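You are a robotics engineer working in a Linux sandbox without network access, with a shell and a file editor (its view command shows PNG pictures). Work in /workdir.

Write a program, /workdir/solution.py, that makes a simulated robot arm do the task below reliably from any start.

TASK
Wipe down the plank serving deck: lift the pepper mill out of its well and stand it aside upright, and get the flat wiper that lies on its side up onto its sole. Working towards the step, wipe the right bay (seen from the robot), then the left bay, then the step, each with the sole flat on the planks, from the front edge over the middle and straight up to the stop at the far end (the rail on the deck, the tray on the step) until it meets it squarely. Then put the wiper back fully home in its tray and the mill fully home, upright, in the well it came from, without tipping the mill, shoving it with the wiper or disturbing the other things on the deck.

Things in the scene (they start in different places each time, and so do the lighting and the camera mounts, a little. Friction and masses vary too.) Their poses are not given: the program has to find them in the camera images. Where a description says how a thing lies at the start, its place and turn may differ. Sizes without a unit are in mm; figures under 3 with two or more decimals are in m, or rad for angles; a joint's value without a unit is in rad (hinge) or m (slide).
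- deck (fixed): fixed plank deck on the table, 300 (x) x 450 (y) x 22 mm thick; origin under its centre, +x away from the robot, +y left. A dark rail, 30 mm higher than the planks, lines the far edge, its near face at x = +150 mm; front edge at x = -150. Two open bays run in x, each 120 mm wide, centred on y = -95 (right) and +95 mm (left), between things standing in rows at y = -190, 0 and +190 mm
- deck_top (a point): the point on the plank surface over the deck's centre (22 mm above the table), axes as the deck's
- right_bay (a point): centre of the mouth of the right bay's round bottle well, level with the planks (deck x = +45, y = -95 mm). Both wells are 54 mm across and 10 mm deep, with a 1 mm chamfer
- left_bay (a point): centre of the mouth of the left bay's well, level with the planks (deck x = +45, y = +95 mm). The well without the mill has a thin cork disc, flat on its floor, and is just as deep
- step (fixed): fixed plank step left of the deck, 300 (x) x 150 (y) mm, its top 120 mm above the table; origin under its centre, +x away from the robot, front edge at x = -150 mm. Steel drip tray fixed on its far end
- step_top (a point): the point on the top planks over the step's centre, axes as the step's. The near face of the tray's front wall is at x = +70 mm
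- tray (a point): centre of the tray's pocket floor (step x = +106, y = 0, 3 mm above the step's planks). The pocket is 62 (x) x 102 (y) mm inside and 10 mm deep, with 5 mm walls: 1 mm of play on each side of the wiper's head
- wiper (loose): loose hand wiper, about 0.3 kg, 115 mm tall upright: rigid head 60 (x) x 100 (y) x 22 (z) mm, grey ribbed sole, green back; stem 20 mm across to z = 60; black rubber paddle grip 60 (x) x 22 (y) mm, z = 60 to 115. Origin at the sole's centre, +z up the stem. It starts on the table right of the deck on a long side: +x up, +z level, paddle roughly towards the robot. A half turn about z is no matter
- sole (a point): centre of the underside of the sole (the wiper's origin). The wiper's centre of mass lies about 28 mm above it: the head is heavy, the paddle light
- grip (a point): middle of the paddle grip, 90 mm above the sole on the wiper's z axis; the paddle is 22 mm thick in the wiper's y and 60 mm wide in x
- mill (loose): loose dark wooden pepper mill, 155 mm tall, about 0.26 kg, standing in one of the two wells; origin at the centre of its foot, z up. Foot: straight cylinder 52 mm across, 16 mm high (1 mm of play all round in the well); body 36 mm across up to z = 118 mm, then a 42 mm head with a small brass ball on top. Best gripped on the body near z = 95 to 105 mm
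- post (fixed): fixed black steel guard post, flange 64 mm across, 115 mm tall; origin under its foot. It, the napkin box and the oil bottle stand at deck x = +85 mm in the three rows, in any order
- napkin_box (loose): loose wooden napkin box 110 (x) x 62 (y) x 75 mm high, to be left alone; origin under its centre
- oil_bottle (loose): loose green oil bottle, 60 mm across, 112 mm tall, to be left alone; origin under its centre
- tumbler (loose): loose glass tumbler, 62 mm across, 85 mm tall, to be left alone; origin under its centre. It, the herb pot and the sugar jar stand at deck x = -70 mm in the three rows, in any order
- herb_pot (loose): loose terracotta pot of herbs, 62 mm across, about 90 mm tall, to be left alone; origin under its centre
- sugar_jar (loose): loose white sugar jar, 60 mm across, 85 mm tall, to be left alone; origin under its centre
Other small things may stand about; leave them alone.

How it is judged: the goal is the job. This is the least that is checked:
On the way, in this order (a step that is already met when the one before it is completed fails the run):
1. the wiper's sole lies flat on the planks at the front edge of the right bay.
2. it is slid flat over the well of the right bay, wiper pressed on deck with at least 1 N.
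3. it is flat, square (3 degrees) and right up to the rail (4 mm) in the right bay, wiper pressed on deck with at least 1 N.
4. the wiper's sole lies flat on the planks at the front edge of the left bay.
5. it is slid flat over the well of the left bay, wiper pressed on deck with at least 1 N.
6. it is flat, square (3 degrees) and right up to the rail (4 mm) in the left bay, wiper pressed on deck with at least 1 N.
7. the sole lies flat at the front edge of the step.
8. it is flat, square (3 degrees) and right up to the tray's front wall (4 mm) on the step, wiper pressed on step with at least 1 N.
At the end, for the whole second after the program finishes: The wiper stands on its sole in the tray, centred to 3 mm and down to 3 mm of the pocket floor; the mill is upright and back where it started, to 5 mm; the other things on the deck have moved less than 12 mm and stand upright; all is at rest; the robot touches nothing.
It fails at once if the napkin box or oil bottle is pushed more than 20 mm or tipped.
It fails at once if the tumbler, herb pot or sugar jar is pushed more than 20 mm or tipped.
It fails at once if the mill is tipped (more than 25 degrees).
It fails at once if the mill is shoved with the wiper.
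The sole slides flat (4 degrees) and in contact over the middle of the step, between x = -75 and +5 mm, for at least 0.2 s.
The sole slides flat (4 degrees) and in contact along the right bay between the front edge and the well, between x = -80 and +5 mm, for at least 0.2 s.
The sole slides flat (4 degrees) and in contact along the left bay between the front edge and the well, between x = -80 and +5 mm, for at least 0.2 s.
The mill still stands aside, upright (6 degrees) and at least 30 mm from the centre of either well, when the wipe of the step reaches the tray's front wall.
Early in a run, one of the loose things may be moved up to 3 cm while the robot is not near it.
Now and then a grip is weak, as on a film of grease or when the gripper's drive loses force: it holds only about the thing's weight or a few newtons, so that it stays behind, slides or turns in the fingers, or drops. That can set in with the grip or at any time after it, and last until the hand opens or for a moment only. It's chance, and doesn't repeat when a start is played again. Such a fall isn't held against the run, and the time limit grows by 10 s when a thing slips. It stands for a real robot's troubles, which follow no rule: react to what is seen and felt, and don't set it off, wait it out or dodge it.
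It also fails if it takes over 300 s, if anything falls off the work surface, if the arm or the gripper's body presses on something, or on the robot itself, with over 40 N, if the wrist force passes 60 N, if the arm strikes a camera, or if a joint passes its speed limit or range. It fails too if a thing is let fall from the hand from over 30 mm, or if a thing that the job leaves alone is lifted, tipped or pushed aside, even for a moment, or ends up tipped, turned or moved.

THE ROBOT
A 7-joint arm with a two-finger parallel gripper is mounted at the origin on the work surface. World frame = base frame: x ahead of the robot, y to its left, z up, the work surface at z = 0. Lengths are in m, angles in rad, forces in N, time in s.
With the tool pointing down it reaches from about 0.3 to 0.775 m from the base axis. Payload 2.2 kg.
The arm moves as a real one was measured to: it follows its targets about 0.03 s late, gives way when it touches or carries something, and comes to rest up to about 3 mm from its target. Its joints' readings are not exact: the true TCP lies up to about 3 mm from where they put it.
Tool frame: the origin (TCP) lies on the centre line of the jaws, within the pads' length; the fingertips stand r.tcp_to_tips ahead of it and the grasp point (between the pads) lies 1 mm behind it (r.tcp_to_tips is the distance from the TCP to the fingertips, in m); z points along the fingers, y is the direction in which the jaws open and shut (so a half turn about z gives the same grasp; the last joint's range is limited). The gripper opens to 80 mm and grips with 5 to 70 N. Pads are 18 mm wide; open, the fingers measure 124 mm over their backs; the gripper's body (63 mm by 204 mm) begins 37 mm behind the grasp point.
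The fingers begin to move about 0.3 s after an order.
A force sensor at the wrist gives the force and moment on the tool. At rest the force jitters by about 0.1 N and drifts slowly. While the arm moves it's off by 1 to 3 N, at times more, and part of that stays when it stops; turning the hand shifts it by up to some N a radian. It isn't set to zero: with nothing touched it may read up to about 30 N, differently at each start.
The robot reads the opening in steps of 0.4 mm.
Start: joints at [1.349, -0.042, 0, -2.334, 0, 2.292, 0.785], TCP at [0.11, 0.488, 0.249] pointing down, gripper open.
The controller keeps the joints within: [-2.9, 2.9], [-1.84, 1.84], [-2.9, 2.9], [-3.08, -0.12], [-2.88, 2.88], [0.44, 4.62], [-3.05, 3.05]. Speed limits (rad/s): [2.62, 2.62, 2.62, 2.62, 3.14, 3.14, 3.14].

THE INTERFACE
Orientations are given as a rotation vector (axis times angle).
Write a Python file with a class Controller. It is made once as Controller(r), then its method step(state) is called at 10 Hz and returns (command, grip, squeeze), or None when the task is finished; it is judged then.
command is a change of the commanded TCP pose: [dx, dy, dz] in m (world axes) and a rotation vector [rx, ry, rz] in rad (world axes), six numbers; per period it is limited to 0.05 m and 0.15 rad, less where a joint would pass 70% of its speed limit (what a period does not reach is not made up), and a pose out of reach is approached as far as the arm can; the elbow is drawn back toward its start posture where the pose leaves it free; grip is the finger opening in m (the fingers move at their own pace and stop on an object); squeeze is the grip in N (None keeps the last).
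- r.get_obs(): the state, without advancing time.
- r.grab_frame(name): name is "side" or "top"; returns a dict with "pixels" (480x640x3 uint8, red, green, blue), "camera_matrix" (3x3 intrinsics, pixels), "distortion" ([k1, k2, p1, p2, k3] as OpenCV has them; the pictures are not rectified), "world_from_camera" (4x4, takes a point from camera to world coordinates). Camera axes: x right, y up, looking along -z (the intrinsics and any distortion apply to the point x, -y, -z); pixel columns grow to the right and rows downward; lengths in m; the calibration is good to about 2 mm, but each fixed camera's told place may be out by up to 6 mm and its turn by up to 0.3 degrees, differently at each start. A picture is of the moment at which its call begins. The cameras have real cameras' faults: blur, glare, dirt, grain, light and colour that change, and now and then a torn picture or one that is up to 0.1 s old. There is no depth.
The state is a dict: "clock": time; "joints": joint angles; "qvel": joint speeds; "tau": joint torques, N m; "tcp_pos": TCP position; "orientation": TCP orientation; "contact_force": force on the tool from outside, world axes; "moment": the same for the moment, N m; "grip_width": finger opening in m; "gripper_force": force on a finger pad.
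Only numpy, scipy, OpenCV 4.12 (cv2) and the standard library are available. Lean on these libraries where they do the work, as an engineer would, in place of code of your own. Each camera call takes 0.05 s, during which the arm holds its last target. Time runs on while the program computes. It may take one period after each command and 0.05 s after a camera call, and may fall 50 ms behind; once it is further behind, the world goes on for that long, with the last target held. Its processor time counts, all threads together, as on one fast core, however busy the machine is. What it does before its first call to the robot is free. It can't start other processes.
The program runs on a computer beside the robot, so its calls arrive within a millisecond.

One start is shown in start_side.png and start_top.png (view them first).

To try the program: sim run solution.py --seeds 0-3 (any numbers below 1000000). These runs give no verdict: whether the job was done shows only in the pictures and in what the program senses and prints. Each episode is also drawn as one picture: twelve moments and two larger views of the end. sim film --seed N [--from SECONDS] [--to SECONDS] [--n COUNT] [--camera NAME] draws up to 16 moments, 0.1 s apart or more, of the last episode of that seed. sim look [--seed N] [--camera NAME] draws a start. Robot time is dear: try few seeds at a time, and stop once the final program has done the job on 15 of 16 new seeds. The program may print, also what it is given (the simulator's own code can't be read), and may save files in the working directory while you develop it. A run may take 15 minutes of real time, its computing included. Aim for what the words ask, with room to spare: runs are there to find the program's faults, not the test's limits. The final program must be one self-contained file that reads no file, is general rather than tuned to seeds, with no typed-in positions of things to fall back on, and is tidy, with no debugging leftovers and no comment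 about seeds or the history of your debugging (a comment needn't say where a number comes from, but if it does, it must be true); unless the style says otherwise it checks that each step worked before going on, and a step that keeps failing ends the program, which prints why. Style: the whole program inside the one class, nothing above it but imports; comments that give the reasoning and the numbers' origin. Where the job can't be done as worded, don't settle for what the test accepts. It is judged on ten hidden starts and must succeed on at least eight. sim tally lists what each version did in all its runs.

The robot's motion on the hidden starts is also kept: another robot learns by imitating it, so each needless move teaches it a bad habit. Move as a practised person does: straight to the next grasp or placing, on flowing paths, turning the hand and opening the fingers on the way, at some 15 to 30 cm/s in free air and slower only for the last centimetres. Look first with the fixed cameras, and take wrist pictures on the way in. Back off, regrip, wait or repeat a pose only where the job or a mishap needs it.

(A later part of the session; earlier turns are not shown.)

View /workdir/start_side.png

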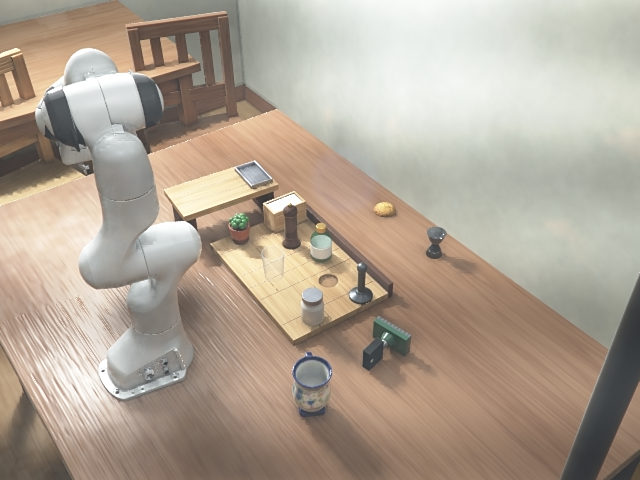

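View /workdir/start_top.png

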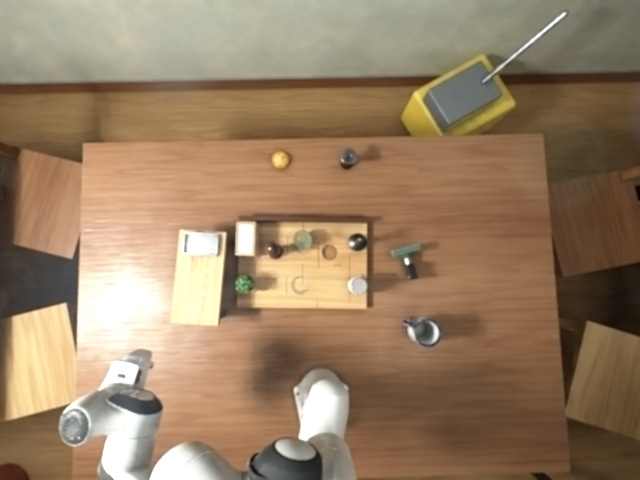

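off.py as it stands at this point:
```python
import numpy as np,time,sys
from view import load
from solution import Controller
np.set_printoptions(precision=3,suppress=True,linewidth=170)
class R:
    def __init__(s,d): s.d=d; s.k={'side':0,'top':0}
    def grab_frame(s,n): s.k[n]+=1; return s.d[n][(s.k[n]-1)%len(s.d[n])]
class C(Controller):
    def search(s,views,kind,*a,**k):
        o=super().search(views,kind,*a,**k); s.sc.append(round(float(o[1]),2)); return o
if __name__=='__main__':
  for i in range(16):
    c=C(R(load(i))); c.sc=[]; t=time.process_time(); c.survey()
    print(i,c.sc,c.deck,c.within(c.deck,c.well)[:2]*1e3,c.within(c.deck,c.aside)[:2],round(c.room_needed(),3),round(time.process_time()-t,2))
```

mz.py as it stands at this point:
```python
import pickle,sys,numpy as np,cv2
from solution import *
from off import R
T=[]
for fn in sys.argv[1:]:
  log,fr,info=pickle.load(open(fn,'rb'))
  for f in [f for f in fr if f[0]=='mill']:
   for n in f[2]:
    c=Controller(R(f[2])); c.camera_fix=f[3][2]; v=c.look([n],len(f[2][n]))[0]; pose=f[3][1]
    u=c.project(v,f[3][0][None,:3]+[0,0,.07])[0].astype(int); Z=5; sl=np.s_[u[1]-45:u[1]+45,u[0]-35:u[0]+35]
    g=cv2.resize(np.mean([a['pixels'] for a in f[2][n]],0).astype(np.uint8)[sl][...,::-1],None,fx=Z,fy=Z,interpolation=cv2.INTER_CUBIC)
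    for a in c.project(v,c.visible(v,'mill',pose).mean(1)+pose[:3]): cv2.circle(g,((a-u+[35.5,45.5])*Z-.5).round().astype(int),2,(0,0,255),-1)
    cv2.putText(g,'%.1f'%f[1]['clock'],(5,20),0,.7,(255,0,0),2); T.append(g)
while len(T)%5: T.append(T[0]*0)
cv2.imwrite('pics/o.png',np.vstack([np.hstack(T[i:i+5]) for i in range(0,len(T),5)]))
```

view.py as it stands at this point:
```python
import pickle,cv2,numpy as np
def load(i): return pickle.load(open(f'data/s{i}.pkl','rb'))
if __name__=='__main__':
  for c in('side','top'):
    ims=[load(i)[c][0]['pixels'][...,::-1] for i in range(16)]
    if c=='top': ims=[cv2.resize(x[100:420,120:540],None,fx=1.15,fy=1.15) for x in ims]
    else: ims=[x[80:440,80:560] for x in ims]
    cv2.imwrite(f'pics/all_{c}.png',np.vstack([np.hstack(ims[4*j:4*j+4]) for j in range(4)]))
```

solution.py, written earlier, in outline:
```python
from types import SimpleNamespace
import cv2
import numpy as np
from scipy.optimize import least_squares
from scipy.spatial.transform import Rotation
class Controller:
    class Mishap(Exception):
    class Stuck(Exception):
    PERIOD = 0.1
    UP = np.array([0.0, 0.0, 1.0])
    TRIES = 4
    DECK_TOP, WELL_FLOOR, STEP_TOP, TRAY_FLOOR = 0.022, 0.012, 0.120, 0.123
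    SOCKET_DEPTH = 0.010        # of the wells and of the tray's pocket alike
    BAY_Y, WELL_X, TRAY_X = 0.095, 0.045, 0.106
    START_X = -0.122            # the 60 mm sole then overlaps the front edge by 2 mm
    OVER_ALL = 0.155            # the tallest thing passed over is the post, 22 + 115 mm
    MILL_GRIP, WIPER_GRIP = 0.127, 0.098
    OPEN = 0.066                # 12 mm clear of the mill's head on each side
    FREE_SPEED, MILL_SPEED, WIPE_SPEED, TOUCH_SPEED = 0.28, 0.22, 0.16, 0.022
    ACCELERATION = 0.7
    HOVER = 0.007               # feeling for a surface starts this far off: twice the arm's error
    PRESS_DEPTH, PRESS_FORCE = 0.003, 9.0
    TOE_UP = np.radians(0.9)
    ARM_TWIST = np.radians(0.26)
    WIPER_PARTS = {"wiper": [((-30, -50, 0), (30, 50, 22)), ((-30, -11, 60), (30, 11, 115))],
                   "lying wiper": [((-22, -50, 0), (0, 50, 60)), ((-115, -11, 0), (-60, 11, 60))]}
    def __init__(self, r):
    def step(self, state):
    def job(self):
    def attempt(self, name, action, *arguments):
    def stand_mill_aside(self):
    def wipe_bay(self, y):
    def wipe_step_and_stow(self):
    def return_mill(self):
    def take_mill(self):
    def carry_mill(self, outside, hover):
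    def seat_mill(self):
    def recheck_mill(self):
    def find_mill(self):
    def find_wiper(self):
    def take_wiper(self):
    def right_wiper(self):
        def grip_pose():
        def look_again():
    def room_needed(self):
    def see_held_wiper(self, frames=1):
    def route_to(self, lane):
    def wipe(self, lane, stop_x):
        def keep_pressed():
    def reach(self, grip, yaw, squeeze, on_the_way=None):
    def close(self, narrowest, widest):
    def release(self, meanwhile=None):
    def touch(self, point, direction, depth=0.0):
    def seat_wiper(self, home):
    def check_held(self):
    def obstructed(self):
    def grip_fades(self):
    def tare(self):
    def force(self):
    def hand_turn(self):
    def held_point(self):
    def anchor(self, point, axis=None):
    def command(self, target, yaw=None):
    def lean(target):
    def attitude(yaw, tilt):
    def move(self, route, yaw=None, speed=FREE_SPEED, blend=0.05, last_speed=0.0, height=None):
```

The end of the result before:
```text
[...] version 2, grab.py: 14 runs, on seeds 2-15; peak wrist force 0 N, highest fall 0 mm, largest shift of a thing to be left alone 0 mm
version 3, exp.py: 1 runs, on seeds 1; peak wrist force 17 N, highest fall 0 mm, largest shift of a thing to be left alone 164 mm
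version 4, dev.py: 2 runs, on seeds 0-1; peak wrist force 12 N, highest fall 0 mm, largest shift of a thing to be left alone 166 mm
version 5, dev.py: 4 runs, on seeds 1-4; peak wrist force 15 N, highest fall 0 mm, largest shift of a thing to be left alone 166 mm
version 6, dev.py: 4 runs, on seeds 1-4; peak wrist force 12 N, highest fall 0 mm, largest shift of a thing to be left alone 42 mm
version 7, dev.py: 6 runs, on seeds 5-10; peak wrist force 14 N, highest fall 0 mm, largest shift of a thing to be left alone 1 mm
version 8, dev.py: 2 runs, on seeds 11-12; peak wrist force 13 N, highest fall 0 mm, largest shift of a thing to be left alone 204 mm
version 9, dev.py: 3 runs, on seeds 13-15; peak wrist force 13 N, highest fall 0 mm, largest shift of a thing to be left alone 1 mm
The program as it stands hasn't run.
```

```bash
cd /workdir && cat > mill_eval.py <<'E'
import pickle,sys,glob,numpy as np,cv2,time
from solution import *
from off import R
np.set_printoptions(precision=1,suppress=True,linewidth=170)
cases=[]
for fn in sorted(glob.glob('logs/*.pkl'))[-11:]:
  log,fr,info=pickle.load(open(fn,'rb'))
  M=[f for f in fr if f[0]=='mill']
  for f in M:
    print(fn,round(f[1]['clock'],1),list(f[2]),(f[3][0]*1e3),((f[3][1]-f[3][0])*1e3))
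E
python3 mill_eval.py; python3 mz.py $(ls logs/*.pkl | tail -5)
```

View /workdir/pics/o.png

```text
logs/1799223054995354669.pkl 33.2 ['side', 'top'] [647.3  92.3   0.    0. ] [-1. -2.  0.  0.]
logs/1799223054995354669.pkl 38.7 ['side'] [482.5  82.9  21.    0. ] [-0.4 -0.   0.   0. ]
logs/1799223054995354669.pkl 41.7 ['side'] [481.4  82.5  12.    0. ] [-0.2 -0.8  0.   0. ]
logs/1799223055750979484.pkl 33.1 ['side', 'top'] [651.7 -83.1   0.    0. ] [-0.4  0.   0.   0. ]
logs/1799223055750979484.pkl 41.2 ['side'] [485.9 -74.4  12.    0. ] [ 0.2 -0.4  0.   0. ]
logs/1799223058884213973.pkl 35.6 ['side', 'top'] [715.3 -24.6   0.    0. ] [-2.5 -2.2  0.   0. ]
logs/1799223058884213973.pkl 43.7 ['side'] [549.1 -16.8  12.    0. ] [ 0.4 -0.3  0.   0. ]
logs/1799223059383856188.pkl 37.1 ['side', 'top'] [650.6   7.4   0.    0. ] [ 0. -1.  0.  0.]
logs/1799223059383856188.pkl 44.5 ['side'] [483.3  11.1  12.    0. ] [ 0.7 -0.8  0.   0. ]
logs/1799223083709248595.pkl 32.6 ['side', 'top'] [659.2 197.6   0.    0. ] [-1.5 -1.3  0.   0. ]
logs/1799223083709248595.pkl 40.0 ['side'] [493.2 177.6  12.    0. ] [ 0.3 -0.1  0.   0. ]
logs/1799223085390585841.pkl 33.7 ['side', 'top'] [690.1  38.4   0.    0. ] [-2.3  2.   0.   0. ]
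logs/1799223085390585841.pkl 41.2 ['side'] [526.4  51.5  12.    0. ] [-2.1  2.   0.   0. ]
logs/1799223212482442802.pkl 32.4 ['side', 'top'] [711.7 180.3   0.    0. ] [ 19.9 -18.3   0.    0. ]
logs/1799223212482442802.pkl 39.9 ['side'] [567.2 179.7  12.    0. ] [-0.8 -1.4  0.   0. ]
logs/1799223219344560968.pkl 31.9 ['side', 'top'] [656.6 229.8   0.    0. ] [ 12.6 -26.7   0.    0. ]
logs/1799223219344560968.pkl 37.4 ['side'] [511.6 220.   21.3   0. ] [ 5.1 -1.7  0.   0. ]
logs/1799223219344560968.pkl 38.6 ['side'] [511.4 219.5  20.9   0. ] [0.6 0.4 0.  0. ]
logs/1799223219344560968.pkl 39.8 ['side'] [511.4 219.4  21.    0. ] [ 2.8 -1.5  0.   0. ]
logs/1799223219344560968.pkl 41.5 ['side'] [511.5 219.4  12.  -57.2] [-1.8 -0.7  0.   0. ]
logs/1799223219344560968.pkl 44.4 ['side', 'top'] [511.5 219.4  12.  -57.2] [43.1 97.1  0.   0. ]
logs/1799223250575803576.pkl 32.4 ['side', 'top'] [688.4 -26.6   0.    0. ] [-1.8 -1.1  0.   0. ]
logs/1799223250575803576.pkl 40.5 ['side'] [523.2 -14.4  12.    0. ] [-1.1 -1.1  0.   0. ]
logs/1799223250811475237.pkl 32.1 ['side', 'top'] [711.  -17.1   0.    0. ] [-2.1 -0.4  0.   0. ]
logs/1799223250811475237.pkl 40.1 ['side'] [546.1  -2.5  12.    0. ] [-0.9 -1.4  0.   0. ]
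logs/1799223251374782166.pkl 32.7 ['side', 'top'] [647.6  31.4   0.    0. ] [-1.1  0.8  0.   0. ]
logs/1799223251374782166.pkl 40.1 ['side'] [482.5  18.6  12.    0. ] [-1.1 -1.7  0.   0. ]
```

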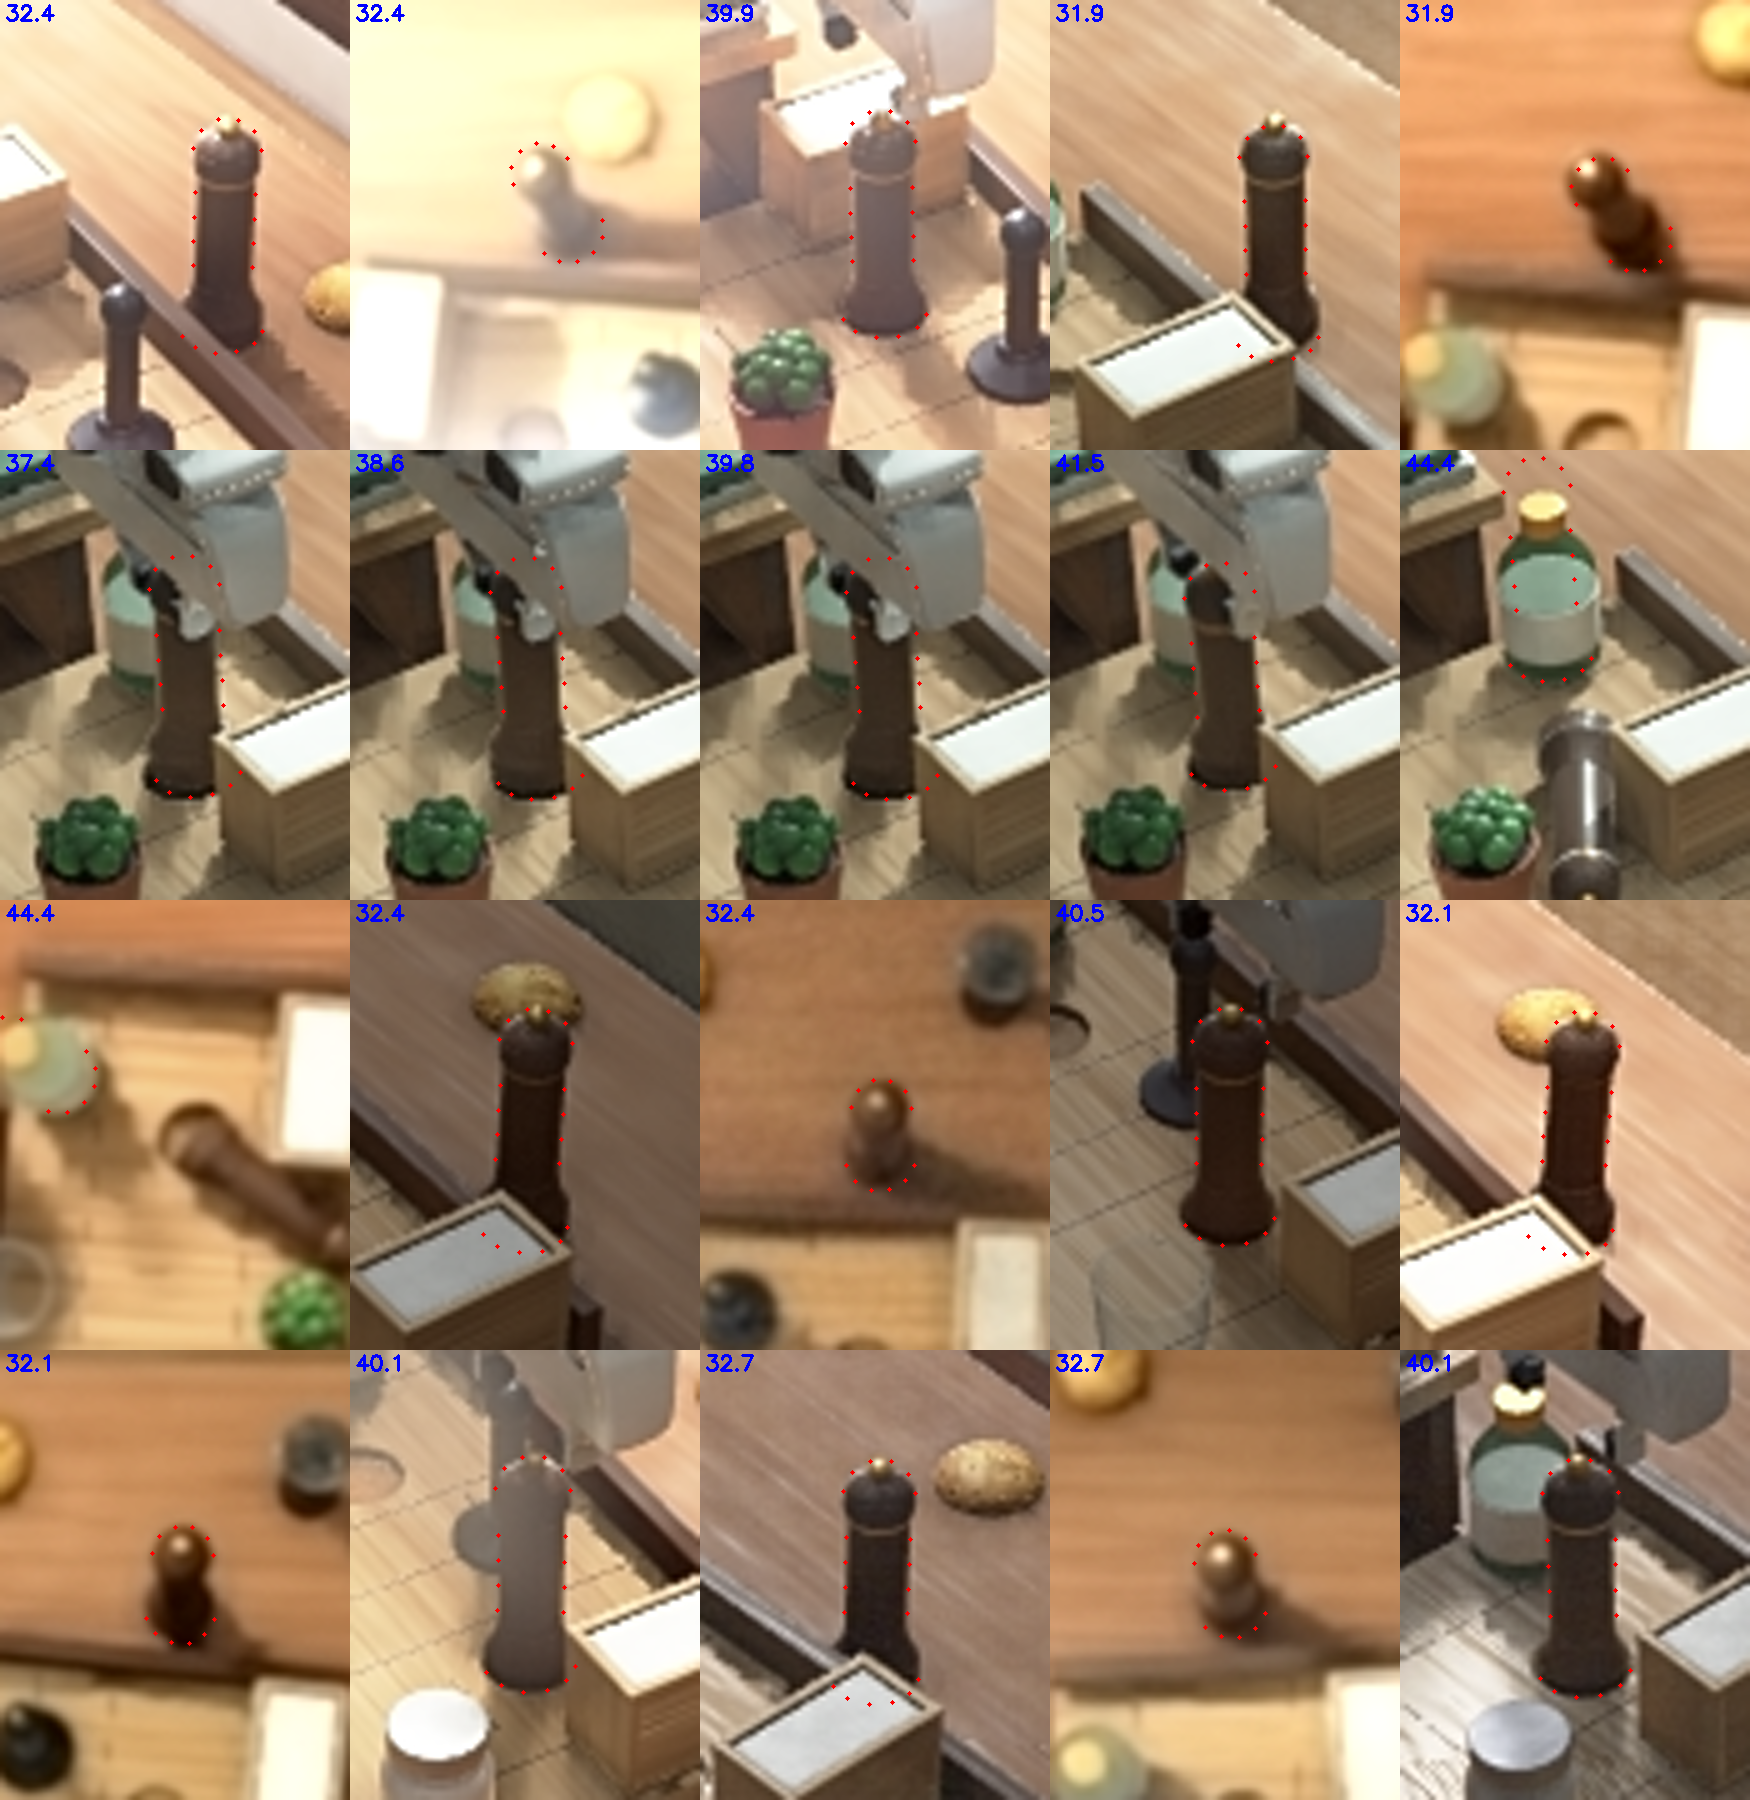

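```bash
cd /workdir && cat > mill_fit.py <<'E'
import pickle,sys,glob,numpy as np,cv2,time
from solution import *
from off import R
from view import load
np.set_printoptions(precision=1,suppress=True,linewidth=170)
class C(Controller):
    P=np.array([129.,21,14,18,26]); full=False
    def wire_frame(s,kind,sight,pose):
        if 'mill' not in kind: return super().wire_frame(kind,sight,pose)
        zc,r,h,rb,rf=s.P; line=s.line
        across=np.cross(s.UP,sight+[1e-6,0,0]); across/=np.linalg.norm(across)
        sunk=10 if abs(pose[2]-s.WELL_FLOOR)<.003 else 0
        body=np.arange(38,111,18)[:,None]*s.UP
        rows=[s.ring((0,0,sunk),rf),line(body+rb*across,sight),line(body-rb*across,sight)]
        a=np.linspace(-.2,np.pi+.2,7)[:,None]
        up=np.hypot(r*sight[2],h*np.sqrt(1-sight[2]**2))
        rows.append(line(zc*s.UP+r*np.cos(a)*across+up*np.sin(a)*np.cross(sight,across),sight))
        return np.vstack(rows)
def cases(cls):
    out=[]
    for fn in sorted(glob.glob('logs/*.pkl'))[-11:]:
        log,fr,info=pickle.load(open(fn,'rb'))
        M=[f for f in fr if f[0]=='mill']
        f=M[0]; c=cls(R(f[2])); c.camera_fix=f[3][2]; g=f[3][0].copy()
        if np.abs(f[3][1]-g).max()>.01: g-=[-.02,.02,0,0]
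        out.append(('aside',c,c.look(),g))
        c=cls(R(fr[0][2])); c.camera_fix=f[3][2]
        out.append(('well',c,c.look(frames=3),np.r_[info['well'],0]))
    return out
if __name__=='__main__':
  K=cases(C)
  for it in range(4):
    poses=[c.refine(v,'mill',g) if n=='aside' else g for n,c,v,g in K]
    E=[[c.edges(w,'mill',p,1.0) for w in v] for (n,c,v,g),p in zip(K,poses)]
    def res(x,which):
        C.P=x; o=[]
        for (n,c,v,g),p,e in zip(K,poses,E):
            for i in which:
                pts=c.visible(v[i],'mill',p).mean(1)
                if len(pts)!=len(e[i].points): o.append(np.zeros(len(e[i].points))); continue
                e[i].points=pts; o.append(c.misses(v[i],e[i],p))
        return np.concatenate(o)
    x0=C.P.copy()
    for which in ([1],[0],[0,1]):
        f=least_squares(lambda x:np.r_[res(x,which),.03*(x-[130,21,14,18,26])],x0,loss='cauchy',f_scale=.25,diff_step=1e-3); print(which,f.x)
    C.P=f.x
  for n,c,v,g in K:
    p,s=c.locate(v,'mill',g,.03); print(n,round(s,2),(p-g)[:2]*1e3,(c.refine(v[:1],'mill',g)-g)[:2]*1e3,(c.refine(v[1:],'mill',g)-g)[:2]*1e3)
E
python3 mill_fit.py
```

```text
[1] [130.7  19.4  15.6  18.   25.1]
[0] [130.2  20.3  12.   17.1  25.4]
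[0, 1] [130.7  20.   11.6  17.1  25.3]
[1] [129.8  19.5  15.3  18.   24.9]
[0] [129.8  20.2  12.6  17.   25.3]
[0, 1] [130.2  19.9  12.4  17.   25.2]
[1] [129.4  19.5  15.2  18.   25. ]
[0] [129.3  20.2  13.5  17.   25.3]
[0, 1] [129.7  19.9  13.3  17.   25.2]
[1] [129.1  19.5  15.1  18.   25. ]
[0] [129.2  20.3  13.6  17.   25.3]
[0, 1] [129.5  19.9  13.5  17.   25.2]
aside 0.51 [-0.2  1.1] [0.2 1.7] [-1.   0.8]
well 0.54 [0.2 1. ] [0.2 0.9] [0.  1.5]
aside 0.51 [-0.1  2.3] [0.3 2.8] [-0.7  1.9]
well 0.62 [0.3 1.2] [0.2 0.9] [-0.3  2.9]
aside 0.47 [-0.3  1.3] [-0.1  1.5] [-0.5  0.9]
well 0.53 [-0.4  1.4] [-0.4  1.3] [-0.9  1.7]
aside 0.46 [1.3 1.9] [1.7 2.1] [1. 2.]
well 0.52 [0.9 1.1] [1.1 0.6] [0.8 2.2]
aside 0.51 [-0.9  2.3] [-0.7  2.7] [-0.6  0.7]
well 0.49 [-0.9  1.7] [-1.2  1.4] [0.2 2.2]
aside 0.53 [-2.2  4.7] [-2.   4.9] [-3.   4.2]
well 0.53 [-2.   3.8] [-2.1  3.6] [-1.7  4.6]
aside 0.47 [-0.3  0.8] [-0.3  0.7] [-0.7  2.2]
well 0.41 [-0.1 -1.4] [-0.2 -1.6] [1.1 2.6]
aside 0.48 [-1.9 -0. ] [-1.9 -0. ] [-1.1 -0.3]
well 0.49 [-1.3 -1.1] [-1.5 -1.4] [-0.2 -0.9]
aside 0.54 [-1.4 -0.8] [-1.8 -1.3] [-0.2  0.4]
well 0.52 [-1.4 -1.5] [-1.5 -1.8] [-1.   0.7]
aside 0.54 [-1.3 -0.1] [-1.7 -0.5] [-0.7  0.2]
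well 0.54 [-0.8 -1.3] [-1.1 -1.8] [-0.9 -0.2]
aside 0.49 [-1.1  0.5] [-1.3  0.4] [-1.  1.]
well 0.53 [-1.5 -2.1] [-1.7 -2.6] [-1.1 -0.4]
```

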